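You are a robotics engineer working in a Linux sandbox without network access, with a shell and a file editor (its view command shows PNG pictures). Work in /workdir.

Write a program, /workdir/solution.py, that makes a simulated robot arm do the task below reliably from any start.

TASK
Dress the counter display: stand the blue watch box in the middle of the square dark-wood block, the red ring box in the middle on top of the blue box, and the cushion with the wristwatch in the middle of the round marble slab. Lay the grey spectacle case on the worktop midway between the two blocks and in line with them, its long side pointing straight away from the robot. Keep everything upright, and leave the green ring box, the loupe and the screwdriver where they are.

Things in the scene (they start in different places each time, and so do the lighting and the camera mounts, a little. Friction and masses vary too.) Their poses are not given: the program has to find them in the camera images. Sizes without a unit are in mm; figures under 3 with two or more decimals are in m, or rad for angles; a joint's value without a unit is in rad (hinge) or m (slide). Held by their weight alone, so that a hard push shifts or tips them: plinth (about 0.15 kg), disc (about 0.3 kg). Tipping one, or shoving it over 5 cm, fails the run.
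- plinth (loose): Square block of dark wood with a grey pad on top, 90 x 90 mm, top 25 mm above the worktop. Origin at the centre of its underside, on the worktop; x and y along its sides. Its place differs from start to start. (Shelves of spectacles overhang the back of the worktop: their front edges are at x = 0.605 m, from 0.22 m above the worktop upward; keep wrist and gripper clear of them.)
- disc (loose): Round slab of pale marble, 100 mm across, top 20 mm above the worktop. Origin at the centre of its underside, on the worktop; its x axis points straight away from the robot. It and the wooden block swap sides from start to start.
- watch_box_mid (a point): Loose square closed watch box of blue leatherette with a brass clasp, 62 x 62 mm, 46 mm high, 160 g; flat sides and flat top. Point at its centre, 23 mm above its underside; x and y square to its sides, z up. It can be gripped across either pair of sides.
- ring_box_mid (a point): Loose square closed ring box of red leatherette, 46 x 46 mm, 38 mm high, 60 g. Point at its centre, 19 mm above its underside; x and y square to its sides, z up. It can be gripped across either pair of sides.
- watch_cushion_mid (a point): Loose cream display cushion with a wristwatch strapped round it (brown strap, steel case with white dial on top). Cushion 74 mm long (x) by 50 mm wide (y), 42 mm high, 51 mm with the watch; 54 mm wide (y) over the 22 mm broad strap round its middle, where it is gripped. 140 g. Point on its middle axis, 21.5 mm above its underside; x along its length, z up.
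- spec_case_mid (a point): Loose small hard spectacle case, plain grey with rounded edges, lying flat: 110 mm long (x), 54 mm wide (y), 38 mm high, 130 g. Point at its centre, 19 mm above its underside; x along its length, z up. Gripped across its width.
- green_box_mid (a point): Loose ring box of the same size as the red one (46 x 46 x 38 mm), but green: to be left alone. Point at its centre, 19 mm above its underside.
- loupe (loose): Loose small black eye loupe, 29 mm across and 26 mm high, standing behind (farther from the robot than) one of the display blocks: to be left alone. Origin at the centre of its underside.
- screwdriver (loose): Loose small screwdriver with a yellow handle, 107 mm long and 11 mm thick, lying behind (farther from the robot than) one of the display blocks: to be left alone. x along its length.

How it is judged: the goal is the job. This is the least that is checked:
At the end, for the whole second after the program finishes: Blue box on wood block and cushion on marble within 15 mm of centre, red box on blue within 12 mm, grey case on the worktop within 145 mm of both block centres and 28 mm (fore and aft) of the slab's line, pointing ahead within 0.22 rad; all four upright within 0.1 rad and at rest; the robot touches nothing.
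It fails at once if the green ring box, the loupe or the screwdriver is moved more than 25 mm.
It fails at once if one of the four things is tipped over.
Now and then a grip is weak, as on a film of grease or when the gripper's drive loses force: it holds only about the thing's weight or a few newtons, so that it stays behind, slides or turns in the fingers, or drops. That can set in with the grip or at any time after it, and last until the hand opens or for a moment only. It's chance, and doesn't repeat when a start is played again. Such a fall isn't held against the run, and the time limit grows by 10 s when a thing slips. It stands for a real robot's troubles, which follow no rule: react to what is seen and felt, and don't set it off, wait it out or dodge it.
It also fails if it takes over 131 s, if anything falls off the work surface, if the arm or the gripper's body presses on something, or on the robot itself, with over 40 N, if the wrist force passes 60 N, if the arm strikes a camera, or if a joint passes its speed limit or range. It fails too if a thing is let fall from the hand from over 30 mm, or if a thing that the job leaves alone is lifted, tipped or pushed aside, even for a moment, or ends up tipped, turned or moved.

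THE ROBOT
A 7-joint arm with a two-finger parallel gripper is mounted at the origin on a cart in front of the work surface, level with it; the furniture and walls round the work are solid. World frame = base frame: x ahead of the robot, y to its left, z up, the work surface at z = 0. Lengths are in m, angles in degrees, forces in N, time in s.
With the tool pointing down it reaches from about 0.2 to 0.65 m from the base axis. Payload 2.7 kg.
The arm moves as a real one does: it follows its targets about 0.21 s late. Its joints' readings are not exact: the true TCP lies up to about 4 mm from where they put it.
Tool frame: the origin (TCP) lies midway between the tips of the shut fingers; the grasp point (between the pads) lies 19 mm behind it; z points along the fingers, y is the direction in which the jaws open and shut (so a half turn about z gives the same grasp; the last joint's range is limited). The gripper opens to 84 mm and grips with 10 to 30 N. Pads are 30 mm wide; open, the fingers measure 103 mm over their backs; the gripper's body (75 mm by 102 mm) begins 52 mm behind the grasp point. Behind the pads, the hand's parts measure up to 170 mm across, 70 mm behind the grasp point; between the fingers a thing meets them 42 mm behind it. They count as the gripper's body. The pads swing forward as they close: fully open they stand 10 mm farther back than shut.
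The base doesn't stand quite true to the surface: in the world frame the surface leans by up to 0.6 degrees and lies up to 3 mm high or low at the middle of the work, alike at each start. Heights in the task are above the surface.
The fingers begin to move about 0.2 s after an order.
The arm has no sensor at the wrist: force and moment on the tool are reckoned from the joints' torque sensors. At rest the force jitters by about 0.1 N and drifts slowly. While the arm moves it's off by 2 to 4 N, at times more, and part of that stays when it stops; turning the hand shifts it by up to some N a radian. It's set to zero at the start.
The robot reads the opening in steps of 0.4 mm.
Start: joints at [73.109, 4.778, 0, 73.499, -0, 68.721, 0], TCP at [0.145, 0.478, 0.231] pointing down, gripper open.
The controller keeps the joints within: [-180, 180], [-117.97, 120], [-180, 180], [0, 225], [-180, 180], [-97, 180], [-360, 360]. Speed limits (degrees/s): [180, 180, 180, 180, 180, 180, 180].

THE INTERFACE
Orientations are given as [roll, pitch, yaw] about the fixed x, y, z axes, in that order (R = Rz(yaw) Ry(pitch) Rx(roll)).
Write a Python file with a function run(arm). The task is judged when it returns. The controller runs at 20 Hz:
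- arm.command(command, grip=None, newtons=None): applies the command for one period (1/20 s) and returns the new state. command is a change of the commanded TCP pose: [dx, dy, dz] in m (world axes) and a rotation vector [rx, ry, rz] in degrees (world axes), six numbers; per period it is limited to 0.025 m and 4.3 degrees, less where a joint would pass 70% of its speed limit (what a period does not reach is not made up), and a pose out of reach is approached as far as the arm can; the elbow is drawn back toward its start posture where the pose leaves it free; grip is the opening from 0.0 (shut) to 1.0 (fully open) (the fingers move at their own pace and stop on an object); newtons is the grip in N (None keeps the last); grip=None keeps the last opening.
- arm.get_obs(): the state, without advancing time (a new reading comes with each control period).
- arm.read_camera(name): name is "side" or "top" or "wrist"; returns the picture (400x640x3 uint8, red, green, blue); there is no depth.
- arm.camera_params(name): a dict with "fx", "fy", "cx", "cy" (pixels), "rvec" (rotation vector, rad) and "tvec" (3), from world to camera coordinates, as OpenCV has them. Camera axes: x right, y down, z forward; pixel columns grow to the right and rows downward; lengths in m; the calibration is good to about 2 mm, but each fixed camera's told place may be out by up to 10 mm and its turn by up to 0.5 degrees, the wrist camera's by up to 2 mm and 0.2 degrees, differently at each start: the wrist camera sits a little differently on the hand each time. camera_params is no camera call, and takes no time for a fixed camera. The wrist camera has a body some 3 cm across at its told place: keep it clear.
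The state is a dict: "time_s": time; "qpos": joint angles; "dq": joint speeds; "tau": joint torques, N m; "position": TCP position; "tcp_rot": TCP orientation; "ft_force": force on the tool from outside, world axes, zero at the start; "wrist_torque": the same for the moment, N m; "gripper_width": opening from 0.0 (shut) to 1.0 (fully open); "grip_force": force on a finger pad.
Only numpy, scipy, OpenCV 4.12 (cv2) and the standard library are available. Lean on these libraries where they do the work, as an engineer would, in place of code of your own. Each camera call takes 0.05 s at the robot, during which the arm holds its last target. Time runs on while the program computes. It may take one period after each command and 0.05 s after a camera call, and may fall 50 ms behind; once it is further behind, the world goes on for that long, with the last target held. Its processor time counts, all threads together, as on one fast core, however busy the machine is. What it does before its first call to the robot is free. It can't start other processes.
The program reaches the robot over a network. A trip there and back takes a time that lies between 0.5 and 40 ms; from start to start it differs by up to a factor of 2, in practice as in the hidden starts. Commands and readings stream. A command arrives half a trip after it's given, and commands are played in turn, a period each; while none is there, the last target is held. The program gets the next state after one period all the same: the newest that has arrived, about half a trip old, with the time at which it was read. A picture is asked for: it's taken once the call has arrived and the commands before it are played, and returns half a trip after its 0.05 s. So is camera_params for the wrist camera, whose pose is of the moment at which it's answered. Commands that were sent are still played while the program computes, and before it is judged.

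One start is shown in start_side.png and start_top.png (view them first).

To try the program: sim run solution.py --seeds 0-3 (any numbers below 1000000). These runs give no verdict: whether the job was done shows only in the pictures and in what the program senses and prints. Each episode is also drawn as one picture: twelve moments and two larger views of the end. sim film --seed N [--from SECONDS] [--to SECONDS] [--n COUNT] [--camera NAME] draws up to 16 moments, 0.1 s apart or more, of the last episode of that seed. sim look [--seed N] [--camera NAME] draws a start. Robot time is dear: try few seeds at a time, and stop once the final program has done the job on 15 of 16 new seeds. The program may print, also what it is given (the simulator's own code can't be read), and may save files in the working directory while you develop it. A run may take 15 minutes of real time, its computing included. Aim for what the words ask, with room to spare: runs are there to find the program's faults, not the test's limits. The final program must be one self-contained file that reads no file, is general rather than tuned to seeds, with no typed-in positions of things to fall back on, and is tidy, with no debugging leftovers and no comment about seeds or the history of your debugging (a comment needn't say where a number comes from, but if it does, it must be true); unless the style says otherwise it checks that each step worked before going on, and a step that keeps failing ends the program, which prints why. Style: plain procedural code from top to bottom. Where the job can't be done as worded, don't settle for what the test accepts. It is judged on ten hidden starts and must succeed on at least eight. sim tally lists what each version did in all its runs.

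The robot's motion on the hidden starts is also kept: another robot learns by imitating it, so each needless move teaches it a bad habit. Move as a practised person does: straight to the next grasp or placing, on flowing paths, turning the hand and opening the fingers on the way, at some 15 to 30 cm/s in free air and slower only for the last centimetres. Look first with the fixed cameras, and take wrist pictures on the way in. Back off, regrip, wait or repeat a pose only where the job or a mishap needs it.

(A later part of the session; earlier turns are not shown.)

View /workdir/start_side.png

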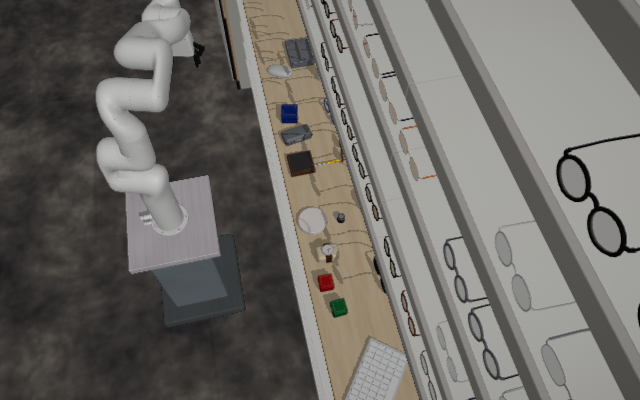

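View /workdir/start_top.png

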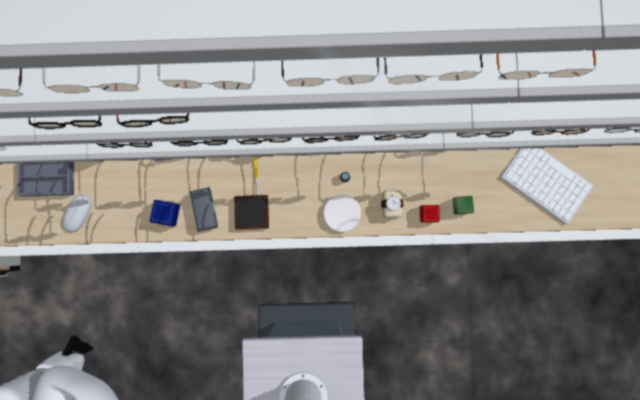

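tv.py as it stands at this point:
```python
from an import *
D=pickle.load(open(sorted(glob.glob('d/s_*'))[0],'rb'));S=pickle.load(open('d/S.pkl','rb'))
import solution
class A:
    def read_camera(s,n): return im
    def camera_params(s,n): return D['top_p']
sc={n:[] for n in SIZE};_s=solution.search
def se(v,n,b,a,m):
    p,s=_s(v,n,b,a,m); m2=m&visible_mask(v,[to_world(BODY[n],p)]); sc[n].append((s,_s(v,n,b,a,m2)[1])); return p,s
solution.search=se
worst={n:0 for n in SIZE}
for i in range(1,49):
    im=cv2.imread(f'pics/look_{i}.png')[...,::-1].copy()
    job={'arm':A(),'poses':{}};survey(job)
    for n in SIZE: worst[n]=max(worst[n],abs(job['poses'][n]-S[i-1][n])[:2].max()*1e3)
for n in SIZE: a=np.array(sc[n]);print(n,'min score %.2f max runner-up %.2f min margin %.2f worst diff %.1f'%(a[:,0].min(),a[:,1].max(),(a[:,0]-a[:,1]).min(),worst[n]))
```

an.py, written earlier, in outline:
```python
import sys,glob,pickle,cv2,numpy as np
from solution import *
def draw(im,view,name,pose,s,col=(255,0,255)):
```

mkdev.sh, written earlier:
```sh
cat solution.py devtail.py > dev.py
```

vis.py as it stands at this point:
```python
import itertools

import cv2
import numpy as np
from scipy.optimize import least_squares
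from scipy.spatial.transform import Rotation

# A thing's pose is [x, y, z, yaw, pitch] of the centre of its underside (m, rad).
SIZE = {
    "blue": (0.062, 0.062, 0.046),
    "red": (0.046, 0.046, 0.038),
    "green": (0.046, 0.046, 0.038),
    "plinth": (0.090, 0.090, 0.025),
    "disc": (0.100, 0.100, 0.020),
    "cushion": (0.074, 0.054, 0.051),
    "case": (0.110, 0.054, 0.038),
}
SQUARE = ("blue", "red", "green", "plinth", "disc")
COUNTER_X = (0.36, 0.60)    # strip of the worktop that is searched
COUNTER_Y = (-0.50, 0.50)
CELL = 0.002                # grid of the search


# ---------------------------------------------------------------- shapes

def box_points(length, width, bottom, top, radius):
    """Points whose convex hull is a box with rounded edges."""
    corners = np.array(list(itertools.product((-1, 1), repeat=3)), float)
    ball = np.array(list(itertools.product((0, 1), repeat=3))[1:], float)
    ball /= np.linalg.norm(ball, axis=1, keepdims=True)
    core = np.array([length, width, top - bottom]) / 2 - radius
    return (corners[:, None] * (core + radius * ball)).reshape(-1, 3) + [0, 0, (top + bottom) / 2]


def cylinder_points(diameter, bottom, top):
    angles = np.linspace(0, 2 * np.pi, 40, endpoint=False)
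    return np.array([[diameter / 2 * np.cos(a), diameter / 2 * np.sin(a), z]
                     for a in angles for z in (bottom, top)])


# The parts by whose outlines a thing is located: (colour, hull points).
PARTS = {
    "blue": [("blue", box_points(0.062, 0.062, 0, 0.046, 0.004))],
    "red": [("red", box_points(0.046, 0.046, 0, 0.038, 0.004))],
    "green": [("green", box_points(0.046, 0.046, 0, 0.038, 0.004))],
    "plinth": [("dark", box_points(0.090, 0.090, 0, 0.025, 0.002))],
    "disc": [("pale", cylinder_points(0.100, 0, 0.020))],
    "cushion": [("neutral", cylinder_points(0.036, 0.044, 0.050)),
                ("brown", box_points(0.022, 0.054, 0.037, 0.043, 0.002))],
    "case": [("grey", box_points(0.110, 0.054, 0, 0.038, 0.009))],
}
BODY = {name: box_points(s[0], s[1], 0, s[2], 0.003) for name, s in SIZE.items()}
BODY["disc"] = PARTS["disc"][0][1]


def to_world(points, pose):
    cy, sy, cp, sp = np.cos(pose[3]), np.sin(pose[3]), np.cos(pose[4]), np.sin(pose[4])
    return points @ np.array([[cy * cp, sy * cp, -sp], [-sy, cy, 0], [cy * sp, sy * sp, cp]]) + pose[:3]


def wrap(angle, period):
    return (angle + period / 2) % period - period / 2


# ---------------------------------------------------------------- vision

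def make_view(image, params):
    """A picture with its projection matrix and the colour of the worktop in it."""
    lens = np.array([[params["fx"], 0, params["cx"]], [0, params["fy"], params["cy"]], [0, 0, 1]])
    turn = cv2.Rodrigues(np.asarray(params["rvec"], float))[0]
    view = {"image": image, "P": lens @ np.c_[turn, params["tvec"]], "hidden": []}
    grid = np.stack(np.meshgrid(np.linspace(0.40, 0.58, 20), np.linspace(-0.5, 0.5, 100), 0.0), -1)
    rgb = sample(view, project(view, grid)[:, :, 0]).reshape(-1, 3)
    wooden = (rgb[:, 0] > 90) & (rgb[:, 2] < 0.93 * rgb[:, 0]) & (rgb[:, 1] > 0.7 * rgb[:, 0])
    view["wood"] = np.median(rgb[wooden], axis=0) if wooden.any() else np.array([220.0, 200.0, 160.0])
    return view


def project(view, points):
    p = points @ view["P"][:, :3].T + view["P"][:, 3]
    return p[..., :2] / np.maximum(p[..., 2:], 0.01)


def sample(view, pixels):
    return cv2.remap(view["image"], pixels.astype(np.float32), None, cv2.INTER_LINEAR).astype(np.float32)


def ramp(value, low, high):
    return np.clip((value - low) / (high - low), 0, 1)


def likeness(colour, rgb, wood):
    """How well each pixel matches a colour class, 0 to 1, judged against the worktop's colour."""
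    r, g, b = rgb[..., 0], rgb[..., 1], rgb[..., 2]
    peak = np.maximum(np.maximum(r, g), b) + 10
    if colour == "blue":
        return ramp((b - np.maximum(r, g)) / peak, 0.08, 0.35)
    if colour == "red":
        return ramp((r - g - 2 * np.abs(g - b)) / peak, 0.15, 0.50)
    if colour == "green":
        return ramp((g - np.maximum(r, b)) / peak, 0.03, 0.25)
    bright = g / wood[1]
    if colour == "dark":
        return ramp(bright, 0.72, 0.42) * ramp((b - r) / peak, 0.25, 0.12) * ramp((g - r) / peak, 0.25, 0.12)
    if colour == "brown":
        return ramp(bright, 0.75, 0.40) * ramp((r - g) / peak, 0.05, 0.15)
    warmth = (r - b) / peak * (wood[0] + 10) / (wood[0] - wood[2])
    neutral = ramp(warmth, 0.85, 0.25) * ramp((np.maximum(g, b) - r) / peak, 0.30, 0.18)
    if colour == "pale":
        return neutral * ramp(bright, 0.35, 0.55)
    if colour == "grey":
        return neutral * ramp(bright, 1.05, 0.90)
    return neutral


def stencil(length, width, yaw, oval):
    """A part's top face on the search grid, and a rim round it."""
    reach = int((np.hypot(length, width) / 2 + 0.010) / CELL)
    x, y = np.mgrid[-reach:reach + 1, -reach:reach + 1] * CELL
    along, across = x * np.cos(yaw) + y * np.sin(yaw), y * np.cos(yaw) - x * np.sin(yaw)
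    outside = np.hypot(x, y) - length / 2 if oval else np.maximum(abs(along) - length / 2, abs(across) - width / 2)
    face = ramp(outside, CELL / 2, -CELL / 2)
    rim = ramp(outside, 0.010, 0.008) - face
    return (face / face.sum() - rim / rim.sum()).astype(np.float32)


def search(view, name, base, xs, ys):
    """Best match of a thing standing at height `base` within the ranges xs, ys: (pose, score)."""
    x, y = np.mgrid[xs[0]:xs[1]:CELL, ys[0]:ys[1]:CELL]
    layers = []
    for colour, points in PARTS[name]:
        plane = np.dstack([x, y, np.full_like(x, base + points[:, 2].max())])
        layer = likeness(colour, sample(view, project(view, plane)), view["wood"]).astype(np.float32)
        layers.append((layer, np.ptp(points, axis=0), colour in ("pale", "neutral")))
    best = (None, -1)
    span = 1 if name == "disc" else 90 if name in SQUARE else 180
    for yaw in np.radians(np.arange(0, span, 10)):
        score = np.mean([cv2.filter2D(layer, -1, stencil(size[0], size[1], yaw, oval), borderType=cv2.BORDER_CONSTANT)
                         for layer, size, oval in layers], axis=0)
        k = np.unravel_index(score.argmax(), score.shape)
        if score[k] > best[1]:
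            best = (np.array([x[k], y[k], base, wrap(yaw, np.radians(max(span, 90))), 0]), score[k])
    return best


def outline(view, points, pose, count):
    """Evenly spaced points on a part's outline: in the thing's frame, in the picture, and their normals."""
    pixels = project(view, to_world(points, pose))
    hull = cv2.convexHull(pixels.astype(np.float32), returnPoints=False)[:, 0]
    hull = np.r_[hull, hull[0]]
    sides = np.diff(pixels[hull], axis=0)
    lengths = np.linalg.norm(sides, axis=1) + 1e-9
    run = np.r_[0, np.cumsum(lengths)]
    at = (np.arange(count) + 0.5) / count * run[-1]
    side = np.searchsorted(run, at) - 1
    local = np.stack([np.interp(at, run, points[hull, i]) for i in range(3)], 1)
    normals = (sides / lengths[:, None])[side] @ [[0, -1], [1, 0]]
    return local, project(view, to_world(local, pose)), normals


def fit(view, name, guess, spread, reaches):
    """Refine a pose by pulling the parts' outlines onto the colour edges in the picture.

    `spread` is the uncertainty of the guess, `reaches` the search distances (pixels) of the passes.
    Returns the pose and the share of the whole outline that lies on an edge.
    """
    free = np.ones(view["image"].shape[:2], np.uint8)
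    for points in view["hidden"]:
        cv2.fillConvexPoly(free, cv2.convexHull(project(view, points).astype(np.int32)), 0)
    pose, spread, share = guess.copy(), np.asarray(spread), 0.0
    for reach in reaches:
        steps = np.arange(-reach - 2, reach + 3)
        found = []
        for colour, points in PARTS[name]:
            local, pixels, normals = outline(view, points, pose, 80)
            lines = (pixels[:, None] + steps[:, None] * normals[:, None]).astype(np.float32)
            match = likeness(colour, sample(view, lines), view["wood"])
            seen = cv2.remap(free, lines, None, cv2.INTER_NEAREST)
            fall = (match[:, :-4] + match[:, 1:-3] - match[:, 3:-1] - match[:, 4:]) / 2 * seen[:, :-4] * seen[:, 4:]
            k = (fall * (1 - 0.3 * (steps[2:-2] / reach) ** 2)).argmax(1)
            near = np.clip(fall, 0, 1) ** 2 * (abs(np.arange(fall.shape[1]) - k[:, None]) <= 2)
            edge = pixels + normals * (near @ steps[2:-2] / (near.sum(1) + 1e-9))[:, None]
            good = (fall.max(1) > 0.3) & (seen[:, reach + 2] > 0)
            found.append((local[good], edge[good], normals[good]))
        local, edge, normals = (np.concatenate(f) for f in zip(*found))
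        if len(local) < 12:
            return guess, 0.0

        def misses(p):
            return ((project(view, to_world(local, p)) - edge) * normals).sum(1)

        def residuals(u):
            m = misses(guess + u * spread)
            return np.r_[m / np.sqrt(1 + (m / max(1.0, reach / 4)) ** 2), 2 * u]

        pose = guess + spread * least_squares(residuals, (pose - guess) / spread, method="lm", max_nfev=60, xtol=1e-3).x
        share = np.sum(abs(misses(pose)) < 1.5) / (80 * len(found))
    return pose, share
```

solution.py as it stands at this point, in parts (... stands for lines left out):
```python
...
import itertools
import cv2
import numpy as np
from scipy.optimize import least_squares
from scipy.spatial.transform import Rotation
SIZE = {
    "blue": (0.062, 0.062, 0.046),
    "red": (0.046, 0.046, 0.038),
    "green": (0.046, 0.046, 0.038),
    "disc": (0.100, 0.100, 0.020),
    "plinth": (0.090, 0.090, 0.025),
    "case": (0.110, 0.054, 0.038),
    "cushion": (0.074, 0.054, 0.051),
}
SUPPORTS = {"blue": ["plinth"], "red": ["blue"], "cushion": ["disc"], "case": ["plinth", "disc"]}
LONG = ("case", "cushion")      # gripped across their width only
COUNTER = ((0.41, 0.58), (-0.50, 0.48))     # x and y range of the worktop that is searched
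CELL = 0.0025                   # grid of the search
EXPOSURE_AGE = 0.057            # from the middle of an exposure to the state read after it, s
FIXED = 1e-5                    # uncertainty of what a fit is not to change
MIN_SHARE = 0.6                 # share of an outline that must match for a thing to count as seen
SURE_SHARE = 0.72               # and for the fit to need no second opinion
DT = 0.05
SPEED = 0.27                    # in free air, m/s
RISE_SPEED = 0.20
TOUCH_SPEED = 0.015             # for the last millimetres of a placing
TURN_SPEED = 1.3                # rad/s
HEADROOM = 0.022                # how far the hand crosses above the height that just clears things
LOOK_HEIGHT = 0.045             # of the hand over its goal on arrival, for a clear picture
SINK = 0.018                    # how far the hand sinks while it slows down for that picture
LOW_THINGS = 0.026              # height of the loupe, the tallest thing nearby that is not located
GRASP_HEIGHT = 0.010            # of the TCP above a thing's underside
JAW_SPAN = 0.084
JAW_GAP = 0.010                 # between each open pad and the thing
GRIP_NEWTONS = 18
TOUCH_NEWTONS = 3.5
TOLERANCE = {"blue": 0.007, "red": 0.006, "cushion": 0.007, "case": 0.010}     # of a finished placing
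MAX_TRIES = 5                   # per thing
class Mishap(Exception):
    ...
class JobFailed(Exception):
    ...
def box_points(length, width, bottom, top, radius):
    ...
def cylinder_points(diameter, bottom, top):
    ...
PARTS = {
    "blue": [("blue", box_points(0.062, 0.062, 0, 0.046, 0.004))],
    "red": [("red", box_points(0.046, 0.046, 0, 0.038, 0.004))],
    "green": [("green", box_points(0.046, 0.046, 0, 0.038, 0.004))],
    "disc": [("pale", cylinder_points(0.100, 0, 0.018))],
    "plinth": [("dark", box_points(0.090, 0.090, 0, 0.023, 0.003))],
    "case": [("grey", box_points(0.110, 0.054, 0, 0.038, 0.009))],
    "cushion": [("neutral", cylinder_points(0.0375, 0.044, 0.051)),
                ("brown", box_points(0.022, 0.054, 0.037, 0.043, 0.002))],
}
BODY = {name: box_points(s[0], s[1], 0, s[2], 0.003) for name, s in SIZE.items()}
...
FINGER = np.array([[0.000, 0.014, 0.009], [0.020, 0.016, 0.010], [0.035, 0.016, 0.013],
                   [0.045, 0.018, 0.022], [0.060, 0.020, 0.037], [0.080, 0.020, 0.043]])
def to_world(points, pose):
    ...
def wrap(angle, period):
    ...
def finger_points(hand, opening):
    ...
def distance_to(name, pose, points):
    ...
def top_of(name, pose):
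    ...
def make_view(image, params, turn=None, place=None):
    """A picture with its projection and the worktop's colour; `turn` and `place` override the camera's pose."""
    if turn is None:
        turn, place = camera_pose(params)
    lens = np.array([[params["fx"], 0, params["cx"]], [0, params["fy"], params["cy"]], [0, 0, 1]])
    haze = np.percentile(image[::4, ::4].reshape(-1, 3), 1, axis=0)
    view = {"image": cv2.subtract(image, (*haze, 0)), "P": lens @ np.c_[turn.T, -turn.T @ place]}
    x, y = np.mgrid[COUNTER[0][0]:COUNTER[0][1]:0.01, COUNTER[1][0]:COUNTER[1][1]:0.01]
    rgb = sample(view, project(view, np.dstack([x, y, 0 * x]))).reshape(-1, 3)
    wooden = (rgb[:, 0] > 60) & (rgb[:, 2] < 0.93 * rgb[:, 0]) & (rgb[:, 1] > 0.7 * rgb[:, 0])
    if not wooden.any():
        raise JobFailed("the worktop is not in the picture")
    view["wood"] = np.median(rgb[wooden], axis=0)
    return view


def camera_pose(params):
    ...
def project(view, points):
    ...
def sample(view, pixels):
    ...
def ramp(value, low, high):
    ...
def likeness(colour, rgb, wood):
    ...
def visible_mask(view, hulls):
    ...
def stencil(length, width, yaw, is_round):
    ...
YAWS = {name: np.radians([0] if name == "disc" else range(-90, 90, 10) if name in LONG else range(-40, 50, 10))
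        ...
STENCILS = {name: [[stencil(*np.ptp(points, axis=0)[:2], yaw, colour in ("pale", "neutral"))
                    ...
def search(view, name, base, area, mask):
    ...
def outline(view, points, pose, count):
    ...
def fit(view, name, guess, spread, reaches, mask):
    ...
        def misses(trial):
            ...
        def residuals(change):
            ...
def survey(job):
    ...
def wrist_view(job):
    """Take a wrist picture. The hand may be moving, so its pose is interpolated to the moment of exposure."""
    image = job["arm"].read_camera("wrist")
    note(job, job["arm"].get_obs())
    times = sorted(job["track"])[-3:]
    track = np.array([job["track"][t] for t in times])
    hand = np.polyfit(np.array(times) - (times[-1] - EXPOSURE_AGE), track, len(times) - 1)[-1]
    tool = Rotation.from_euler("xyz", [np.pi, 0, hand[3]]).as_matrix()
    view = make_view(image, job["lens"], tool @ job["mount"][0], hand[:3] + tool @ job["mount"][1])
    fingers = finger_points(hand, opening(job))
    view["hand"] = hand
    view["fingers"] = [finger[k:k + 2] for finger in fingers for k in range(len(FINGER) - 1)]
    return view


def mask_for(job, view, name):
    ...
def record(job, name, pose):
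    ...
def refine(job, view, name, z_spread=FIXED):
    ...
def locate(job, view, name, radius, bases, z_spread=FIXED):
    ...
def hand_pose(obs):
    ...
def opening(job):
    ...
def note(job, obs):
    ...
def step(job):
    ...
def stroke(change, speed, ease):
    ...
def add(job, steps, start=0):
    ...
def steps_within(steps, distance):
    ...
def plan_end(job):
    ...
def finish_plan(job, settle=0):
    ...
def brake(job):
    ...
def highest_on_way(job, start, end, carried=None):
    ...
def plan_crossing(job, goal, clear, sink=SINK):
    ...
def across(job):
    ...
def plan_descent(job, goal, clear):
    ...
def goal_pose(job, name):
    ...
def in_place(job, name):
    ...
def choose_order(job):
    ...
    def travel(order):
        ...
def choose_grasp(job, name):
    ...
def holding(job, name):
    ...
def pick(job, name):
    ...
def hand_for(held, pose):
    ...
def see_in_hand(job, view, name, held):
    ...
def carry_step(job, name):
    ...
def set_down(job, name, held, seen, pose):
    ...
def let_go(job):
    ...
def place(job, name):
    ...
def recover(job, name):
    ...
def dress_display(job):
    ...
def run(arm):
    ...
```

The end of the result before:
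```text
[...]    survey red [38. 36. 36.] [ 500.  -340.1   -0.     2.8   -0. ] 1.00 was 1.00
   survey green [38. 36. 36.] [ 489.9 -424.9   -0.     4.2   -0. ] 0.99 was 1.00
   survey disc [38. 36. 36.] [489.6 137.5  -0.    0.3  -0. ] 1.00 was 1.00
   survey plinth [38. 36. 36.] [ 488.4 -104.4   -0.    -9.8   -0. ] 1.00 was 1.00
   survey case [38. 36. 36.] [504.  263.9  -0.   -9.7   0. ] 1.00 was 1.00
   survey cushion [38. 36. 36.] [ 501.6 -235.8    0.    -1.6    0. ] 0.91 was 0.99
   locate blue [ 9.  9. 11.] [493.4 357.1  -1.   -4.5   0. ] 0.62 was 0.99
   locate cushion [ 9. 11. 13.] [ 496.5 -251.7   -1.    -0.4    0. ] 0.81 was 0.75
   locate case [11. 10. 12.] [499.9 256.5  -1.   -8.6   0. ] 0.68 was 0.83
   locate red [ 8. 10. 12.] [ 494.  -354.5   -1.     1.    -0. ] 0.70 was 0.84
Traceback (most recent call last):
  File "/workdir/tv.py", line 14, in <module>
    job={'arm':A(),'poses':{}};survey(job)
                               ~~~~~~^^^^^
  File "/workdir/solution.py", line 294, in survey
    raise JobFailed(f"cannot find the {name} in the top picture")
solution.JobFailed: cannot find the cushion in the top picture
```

```bash
cd /workdir; python3 - <<'E'
s=open('solution.py').read()
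def rep(a,b):
    global s
    assert s.count(a)==1,a
    s=s.replace(a,b)
rep('''    haze = np.percentile(image[::4, ::4].reshape(-1, 3), 1, axis=0)
    view = {"image": cv2.subtract(image, (*haze, 0)), "P"''','''    view = {"image": image, "P"''')
rep('''    note(job, job["arm"].get_obs())
''','''    note(job, job["arm"].get_obs())
    haze = np.percentile(image[::4, ::4].reshape(-1, 3), 1, axis=0)     # the fingers are black
    image = cv2.subtract(image, (*haze, 0))
''')
open('solution.py','w').write(s)
E
python3 tv.py; sh mkdev.sh; for s in 15 19; do sim run dev.py --seeds $s | grep -v drawn; python3 an.py -1 | grep -v survey; done; python3 an.py -2 1.8 3.0 | grep jaws
```

View /workdir/d/m.png

```text
blue min score 0.82 max runner-up 0.04 min margin 0.80 worst diff 4.0
red min score 0.73 max runner-up 0.09 min margin 0.73 worst diff 4.3
green min score 0.79 max runner-up 0.12 min margin 0.71 worst diff 3.6
disc min score 0.64 max runner-up 0.50 min margin 0.15 worst diff 0.2
plinth min score 0.83 max runner-up 0.40 min margin 0.49 worst diff 1.8
case min score 0.82 max runner-up 0.29 min margin 0.58 worst diff 3.0
cushion min score 0.27 max runner-up 0.19 min margin 0.14 worst diff 12.9
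seed 15: ran (31.57 s, 0.23 s of it while the program computed)
  peaks (forces smoothed over 0.04 s; joint_speed as a share of its limit): {'wrist_N': 11.23, 'joint_speed': 0.55}
  printed:
    The display is dressed.
    blue [-0.   0.4  0. ] red [0.2 0.1 0. ] cushion [-1.4  0.1  0. ] case [-0.4 -2.1  0. ] d/r_1799218345811.pkl
1 run
1 2.49 locate case [493.5 353.9  -0.    5.1   0. ] d [ 6.2 -0.6 -0.  -4.9  0. ] 1.00 hand [484.  362.3  83.9 182.2]
2 5.78 see_in_hand case [484.5  13.   72.7 179.9   0. ] d [ 0.5 -2.5 -2.2 -0.1  0. ] 0.93 hand [484.   15.5  84.9 180.1]
2 5.78 refine plinth [480.4 124.2  -0.    7.2  -0. ] d [ 1.1 -2.1 -0.  -0.4 -0. ] 1.00 hand [484.   15.5  84.9 180.1]
2 5.78 refine disc [ 487.  -117.5    0.    -0.7   -0. ] d [-1.6 -0.   0.  -0.8 -0. ] 0.97 hand [484.   15.5  84.9 180.1]
3 7.62 refine case [483.9   3.4  -0.7  -0.2  -0. ] d [ 0.3  0.  -0.7 -0.2 -0. ] 0.97 hand [483.2   5.8  11.4 180. ]
4 9.38 locate blue [ 496.6 -250.2   -0.7   -8.8   -0. ] d [ 3.1 -1.3 -0.   1.2 -0. ] 1.00 hand [ 495.8 -242.5   87.3  168.9]
5 12.78 see_in_hand blue [480.5 112.7  67.2 187.    0. ] d [-0.4 -2.2  1.5  0.1  0. ] 0.98 hand [480.9 114.9  75.8 186.9]
5 12.78 refine plinth [479.3 127.5  -0.7   7.3  -0. ] d [-1.   3.3 -0.   0.1 -0. ] 1.00 hand [480.9 114.9  75.8 186.9]
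6 14.52 refine blue [479.5 127.5  23.9   7.4  -0. ] d [ 0.1 -0.  -0.5  0.2 -0. ] 0.99 hand [479.7 129.7  32.5 187.3]
7 15.81 locate cushion [488.5 250.4  -1.1 -10.1   0. ] d [ 1.4 -0.7 -0.  -0.1  0. ] 0.98 hand [489.1 238.8  94.2 171.4]
8 19.40 see_in_hand cushion [ 489.9 -110.1   90.4  179.2   -0. ] d [ 2.8 -2.4 -3.2 -0.4 -0. ] 0.88 hand [ 487.1 -107.6  103.6  179.6]
8 19.40 refine disc [ 489.3 -116.6   -1.1   -3.1   -0. ] d [ 2.2  0.9 -0.  -2.3 -0. ] 1.00 hand [ 487.1 -107.6  103.6  179.6]
9 21.30 refine cushion [ 487.9 -116.5   19.3    1.     0. ] d [-1.4  0.1  0.4  1.   0. ] 0.85 hand [ 486.4 -114.2   30.9  180. ]
10 23.40 locate red [ 494.2 -443.9   -0.7    3.9   -0. ] d [ 2.8  0.6 -0.   3.9 -0. ] 1.00 hand [ 491.4 -433.3   94.3  180.1]
11 27.74 see_in_hand red [480.  115.  115.2 187.5   0. ] d [-0.1 -2.5  2.8  0.   0. ] 0.98 hand [480.  117.5 122.3 187.5]
11 27.74 refine blue [479.3 127.9  24.3   7.2  -0. ] d [-0.1  0.4  0.  -0.2  0. ] 1.00 hand [480.  117.5 122.3 187.5]
12 29.48 refine red [479.5 128.1  69.8   7.3  -0. ] d [ 0.2  0.1 -0.5  0.1 -0. ] 0.99 hand [479.5 130.4  76.8 187.2]
seed 19: ran (30.17 s, 0.24 s of it while the program computed)
  peaks (forces smoothed over 0.04 s; joint_speed as a share of its limit): {'wrist_N': 10.87, 'joint_speed': 0.55}
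  printed:
    The display is dressed.
    blue [ 0.2  1.1 -0. ] red [ 0.6 -0.3  0. ] cushion [-0.3  0.2  0. ] case [ 0.4 -0.1 -0. ] d/r_1799218385024.pkl
1 run
1 2.43 locate blue [491.4 357.2  -0.   -2.2  -0. ] d [ 5.1 -2.  -0.  -2.2 -0. ] 0.85 hand [487.5 369.4  91.8 177.3]
2 6.17 see_in_hand blue [ 485.  -105.5   64.1  170.1   -0. ] d [ 1.  -1.8 -2.7 -0.2 -0. ] 0.98 hand [ 484.  -103.7   76.8  170.3]
2 6.17 refine plinth [ 482.3 -116.5   -0.   -10.5   -0. ] d [-1.4 -2.7 -0.  -0.8 -0. ] 1.00 hand [ 484.  -103.7   76.8  170.3]
3 7.96 refine blue [ 482.4 -116.5   24.3  -10.6   -0. ] d [ 0.1  0.  -0.7 -0.1 -0. ] 0.99 hand [ 481.4 -114.7   37.   169.5]
4 9.24 locate cushion [ 496.5 -248.2   -0.7   -2.4    0. ] d [ 1.1 -0.8 -0.  -2.4  0. ] 0.95 hand [ 494.7 -237.6   94.6  178.5]
5 12.83 see_in_hand cushion [486.6 113.6  92.3 179.7  -0. ] d [ 1.8 -1.6 -1.5 -0.4 -0. ] 0.85 hand [484.9 115.3 103.8 180.1]
5 12.83 refine disc [484.7 127.6  -0.7  -0.3   0. ] d [ 0.2  3.1 -0.  -0.6  0. ] 1.00 hand [484.9 115.3 103.8 180.1]
6 14.82 refine cushion [484.4 127.8  16.7   0.1   0. ] d [-0.3  0.2 -2.6  0.1  0. ] 0.84 hand [482.9 129.2  27.5 180. ]
7 16.10 locate case [499.6 254.5  -3.3 -11.1   0. ] d [ 5.5  0.4 -0.  -1.1  0. ] 0.97 hand [498.1 244.8  92.  171.1]
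8 19.24 see_in_hand case [484.9  13.   91.2 179.    0. ] d [ 0.5 -1.5 -0.  -0.4  0. ] 0.92 hand [484.4  14.5 101.3 179.4]
9 21.12 refine case [483.9   5.4  -2.3  -0.5  -0. ] d [ 0.4 -0.1  1.  -0.5 -0. ] 0.96 hand [483.    7.1   7.9 180. ]
10 23.41 locate red [ 495.4 -353.    -2.3    0.6    0. ] d [ 4.8 -0.8 -0.  -9.4  0. ] 0.99 hand [ 495.3 -340.    93.1  182.5]
11 26.50 see_in_hand red [ 483.  -126.9  113.4  170.     0. ] d [-0.6 -1.3  2.9  0.1  0. ] 0.98 hand [ 483.6 -125.5  120.6  170. ]
11 26.50 refine blue [ 482.5 -115.4   22.7  -10.8   -0. ] d [ 0.1  1.  -0.  -0.2  0. ] 0.98 hand [ 483.6 -125.5  120.6  170. ]
12 28.08 refine red [ 483.1 -115.8   69.8  -10.9   -0. ] d [ 0.6 -0.3  1.1 -0.  -0. ] 0.96 hand [ 483.2 -114.1   77.2  169.2]
1.80 pick [419.5 384.4 114.1 161.8] [364.2 404.4 138.1] F [-3.8  0.   2. ] jaws 74 73.8 gf 0.0
1.85 pick [430.7 380.6 109.3 165.4] [375.4 400.6 133.3] F [-4.7 -0.4  1.8] jaws 74 73.8 gf 0.0
1.90 pick [441.9 376.8 104.5 169. ] [386.6 396.7 128.6] F [-4.7  0.2  0.6] jaws 74 73.8 gf 0.0
1.95 pick [452.7 373.1  99.9 172.5] [397.8 392.9 123.8] F [-5.  -0.7  1.5] jaws 74 73.8 gf 0.0
2.00 pick [462.5 369.7  95.7 175.6] [409.  389.1 119. ] F [-5.5  0.3  2.1] jaws 74 73.8 gf 0.0
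2.05 pick [471.2 366.7  92.  178.4] [420.2 385.2 114.3] F [-4.7 -0.3  2.1] jaws 74 73.8 gf 0.0
2.10 pick [478.4 364.3  88.9 180.8] [431.2 381.4 109.6] F [-5.9 -0.8  1.1] jaws 74 73.8 gf 0.0
2.15 pick [484.  362.4  86.1 182.6] [441.8 377.7 105. ] F [-5.7  0.1  2.5] jaws 74 73.8 gf 0.0
2.20 pick [488.  361.   83.2 183.9] [451.8 374.1 100.7] F [-5.7 -0.5  1.2] jaws 74 73.8 gf 0.0
2.25 pick [490.5 360.1  79.8 184.7] [460.9 370.8  96.7] F [-4.8 -1.4  1.7] jaws 74 73.8 gf 0.0
2.30 pick [491.9 359.7  76.  185.1] [468.9 367.9  93. ] F [-6.1 -2.   1. ] jaws 74 73.8 gf 0.0
2.35 pick [492.3 359.5  72.2 185.3] [475.6 365.4  89.6] F [-3.9 -1.4  1.3] jaws 74 73.8 gf 0.0
2.40 pick [492.3 359.5  68.9 185.3] [481.  363.4  86.2] F [-4.1 -1.5  1.6] jaws 74 73.8 gf 0.0
2.54 pick [492.4 359.   66.1 185.3] [489.3 360.2  76.5] F [-4.6 -2.6  1.8] jaws 74 73.8 gf 0.0
2.59 pick [492.7 357.6  63.1 185.2] [490.4 359.7  73.6] F [-4.4 -2.   0.9] jaws 74 73.8 gf 0.0
2.64 pick [493.1 355.9  59.6 185.2] [491.1 359.5  71.6] F [-4.5 -2.3  0.9] jaws 74 73.8 gf 0.0
2.69 pick [493.4 354.5  54.8 185.2] [491.7 359.3  69.7] F [-4.2 -1.9  1.3] jaws 74 73.8 gf 0.0
2.74 pick [493.5 353.9  48.7 185.2] [492.1 358.8  67.5] F [-4.4 -1.9  2. ] jaws 74 73.8 gf 0.0
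2.79 pick [493.5 353.9  41.4 185.2] [492.5 358.   64.8] F [-4.5 -2.   2.2] jaws 74 73.8 gf 0.0
2.84 pick [493.5 353.9  33.6 185.2] [493.  357.   61.6] F [-3.7 -2.3  2.7] jaws 74 73.8 gf 0.0
2.89 pick [493.5 353.9  26.3 185.2] [493.4 356.1  57.4] F [-3.9 -1.9  2.9] jaws 74 73.8 gf 0.0
2.94 pick [493.5 353.9  20.2 185.2] [493.7 355.4  52.3] F [-3.5 -2.   2.4] jaws 74 73.8 gf 0.0
2.99 pick [493.5 353.9  15.4 185.2] [493.8 355.   46.3] F [-3.5 -1.7  3. ] jaws 74 73.8 gf 0.0
```

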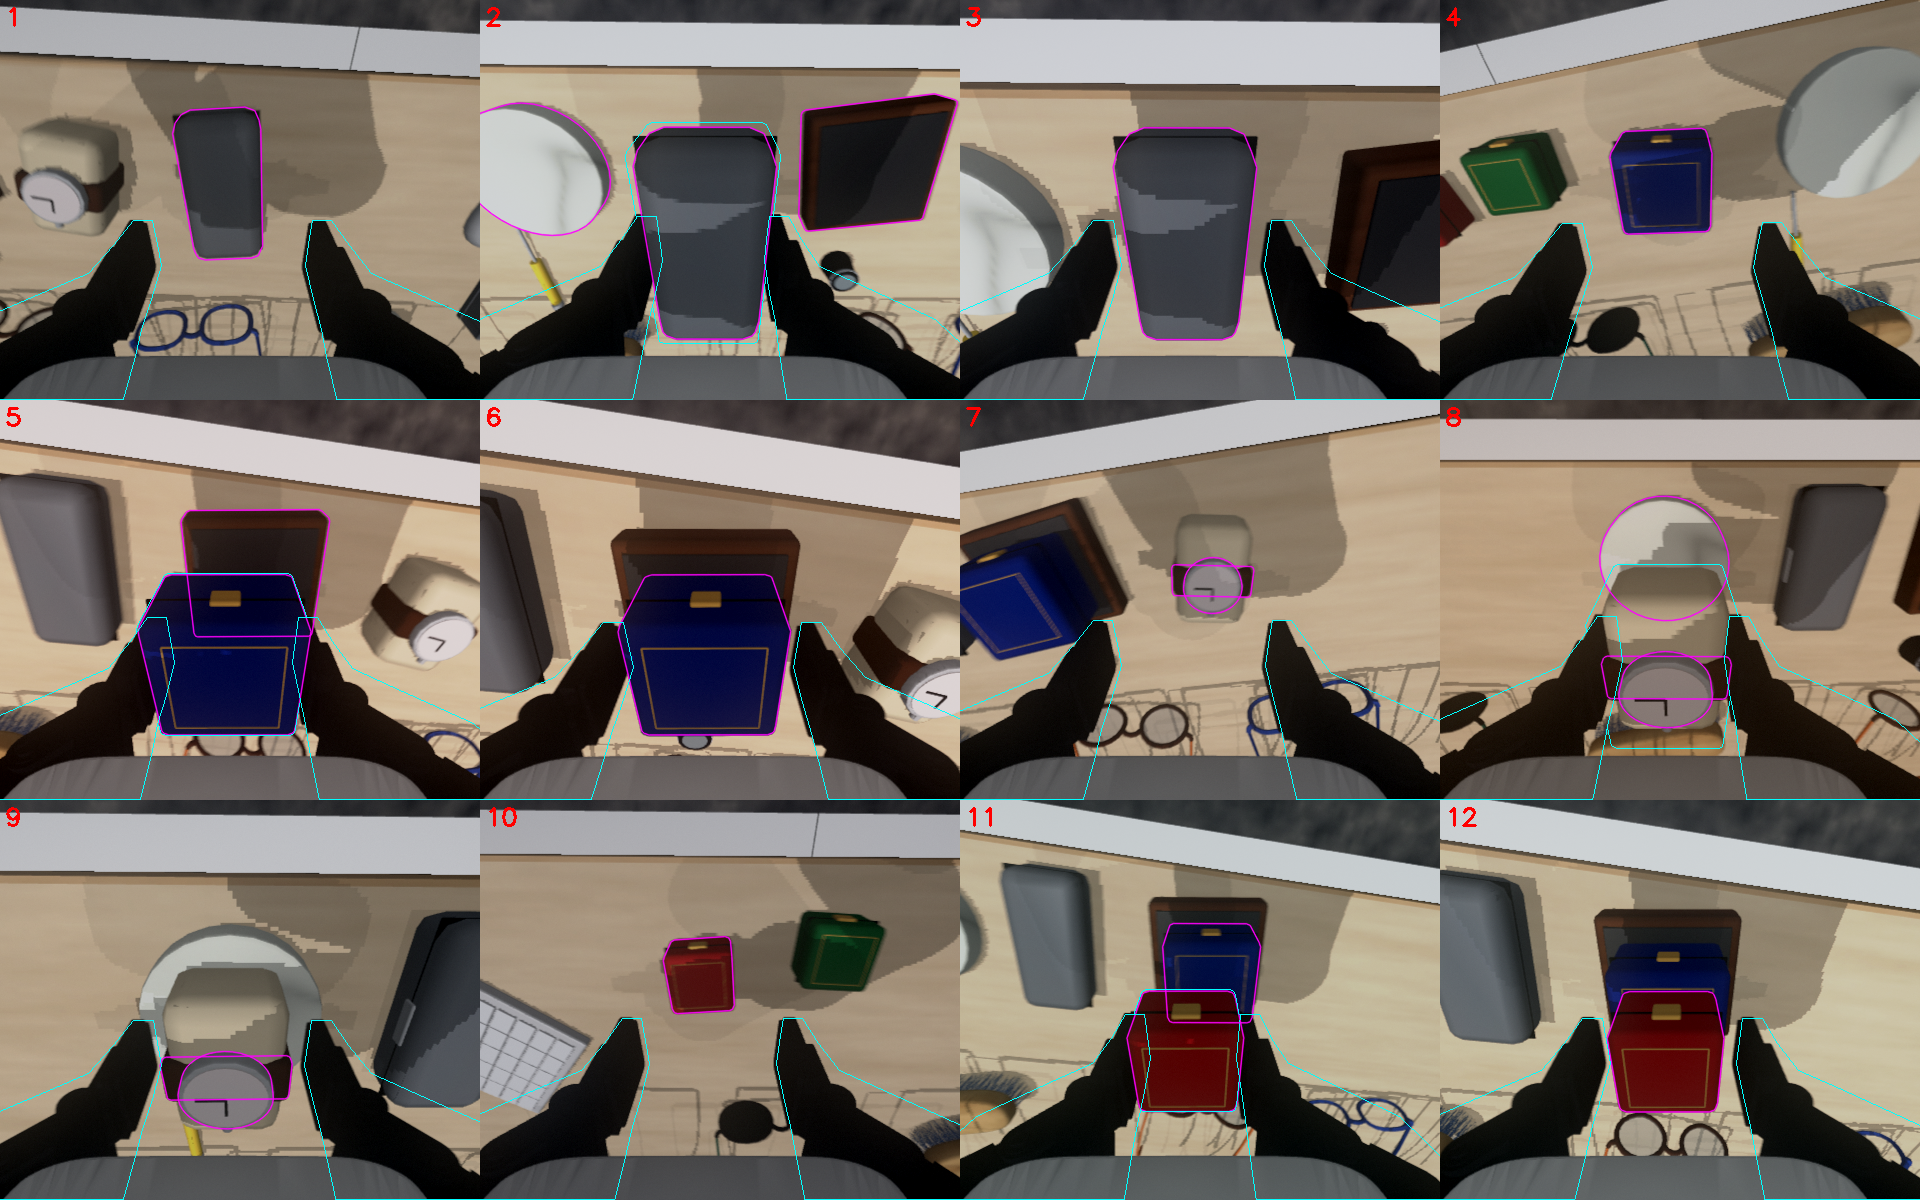

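```bash
cd /workdir; for s in $(seq 50 149); do sim look --seed $s --camera top >/dev/null; done; cat > tv.py <<'E'
from an import *
import time
D=pickle.load(open(sorted(glob.glob('d/s_*'))[0],'rb'))
import solution
class A:
    def read_camera(s,n): return im
    def camera_params(s,n): return D['top_p']
sc={n:[] for n in SIZE};_s=solution.search;co={}
def se(v,n,b,a,m):
    p,s=_s(v,n,b,a,m); m2=m&visible_mask(v,[to_world(BODY[n],p)]); p2,s2=_s(v,n,b,a,m2);sc[n].append((s,s2,p2[1])); co[n]=p;co['v']=v; return p,s
solution.search=se
out=[];df=[]
for i in range(1,149):
    im=cv2.imread(f'pics/look_{i}.png')[...,::-1].copy()
    job={'arm':A(),'poses':{}}
    try: survey(job)
    except JobFailed as e: print(i,e)
    v=co['v'];P=job['poses'];c=project(v,P.get('cushion',co['cushion'])[:3]).astype(int)
    b=cv2.resize(im,None,fx=3,fy=3,interpolation=cv2.INTER_CUBIC)
    for n in P: draw(b,v,n,P[n],3)
    out.append(b[c[1]*3-60:c[1]*3+60,c[0]*3-60:c[0]*3+60]); df.append([abs(P[n]-co[n])[:2].max()*1e3 for n in P])
for n in SIZE: a=np.array(sc[n]);k=np.argsort(a[:,0]-a[:,1])[:4];print(n,'min score %.2f max runner-up %.2f'%(a[:,0].min(),a[:,1].max()),[(int(j+1),*map(float,a[j].round(2))) for j in k])
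out+=[0*out[0]]*(-len(out)%15)
cv2.imwrite('d/m.png',np.vstack([np.hstack(out[i:i+15]) for i in range(0,len(out),15)])[...,::-1])
E
python3 tv.py
```

View /workdir/d/m.png

```text
blue min score 0.79 max runner-up 0.06 [(64, 0.79, 0.01, 0.4), (109, 0.81, 0.02, 0.39), (94, 0.8, 0.01, 0.4), (108, 0.81, 0.02, 0.39)]
red min score 0.47 max runner-up 0.09 [(70, 0.47, 0.0, -0.5), (103, 0.8, 0.08, -0.47), (19, 0.73, 0.0, -0.5), (2, 0.82, 0.09, -0.45)]
green min score 0.53 max runner-up 0.12 [(70, 0.53, 0.0, 0.14), (1, 0.83, 0.12, -0.44), (103, 0.83, 0.12, -0.37), (60, 0.82, 0.08, -0.46)]
disc min score 0.64 max runner-up 0.50 [(16, 0.64, 0.49, 0.37), (134, 0.67, 0.47, 0.26), (110, 0.68, 0.44, -0.25), (66, 0.71, 0.46, 0.24)]
plinth min score 0.72 max runner-up 0.54 [(105, 0.84, 0.51, 0.38), (93, 0.92, 0.54, 0.26), (131, 0.9, 0.48, 0.39), (10, 0.89, 0.4, 0.25)]
case min score 0.81 max runner-up 0.37 [(144, 0.85, 0.37, 0.46), (130, 0.83, 0.29, 0.48), (129, 0.9, 0.32, -0.5), (26, 0.87, 0.29, 0.45)]
cushion min score 0.24 max runner-up 0.20 [(49, 0.26, 0.19, 0.12), (143, 0.26, 0.13, -0.09), (43, 0.32, 0.19, 0.09), (61, 0.27, 0.13, 0.15)]
```

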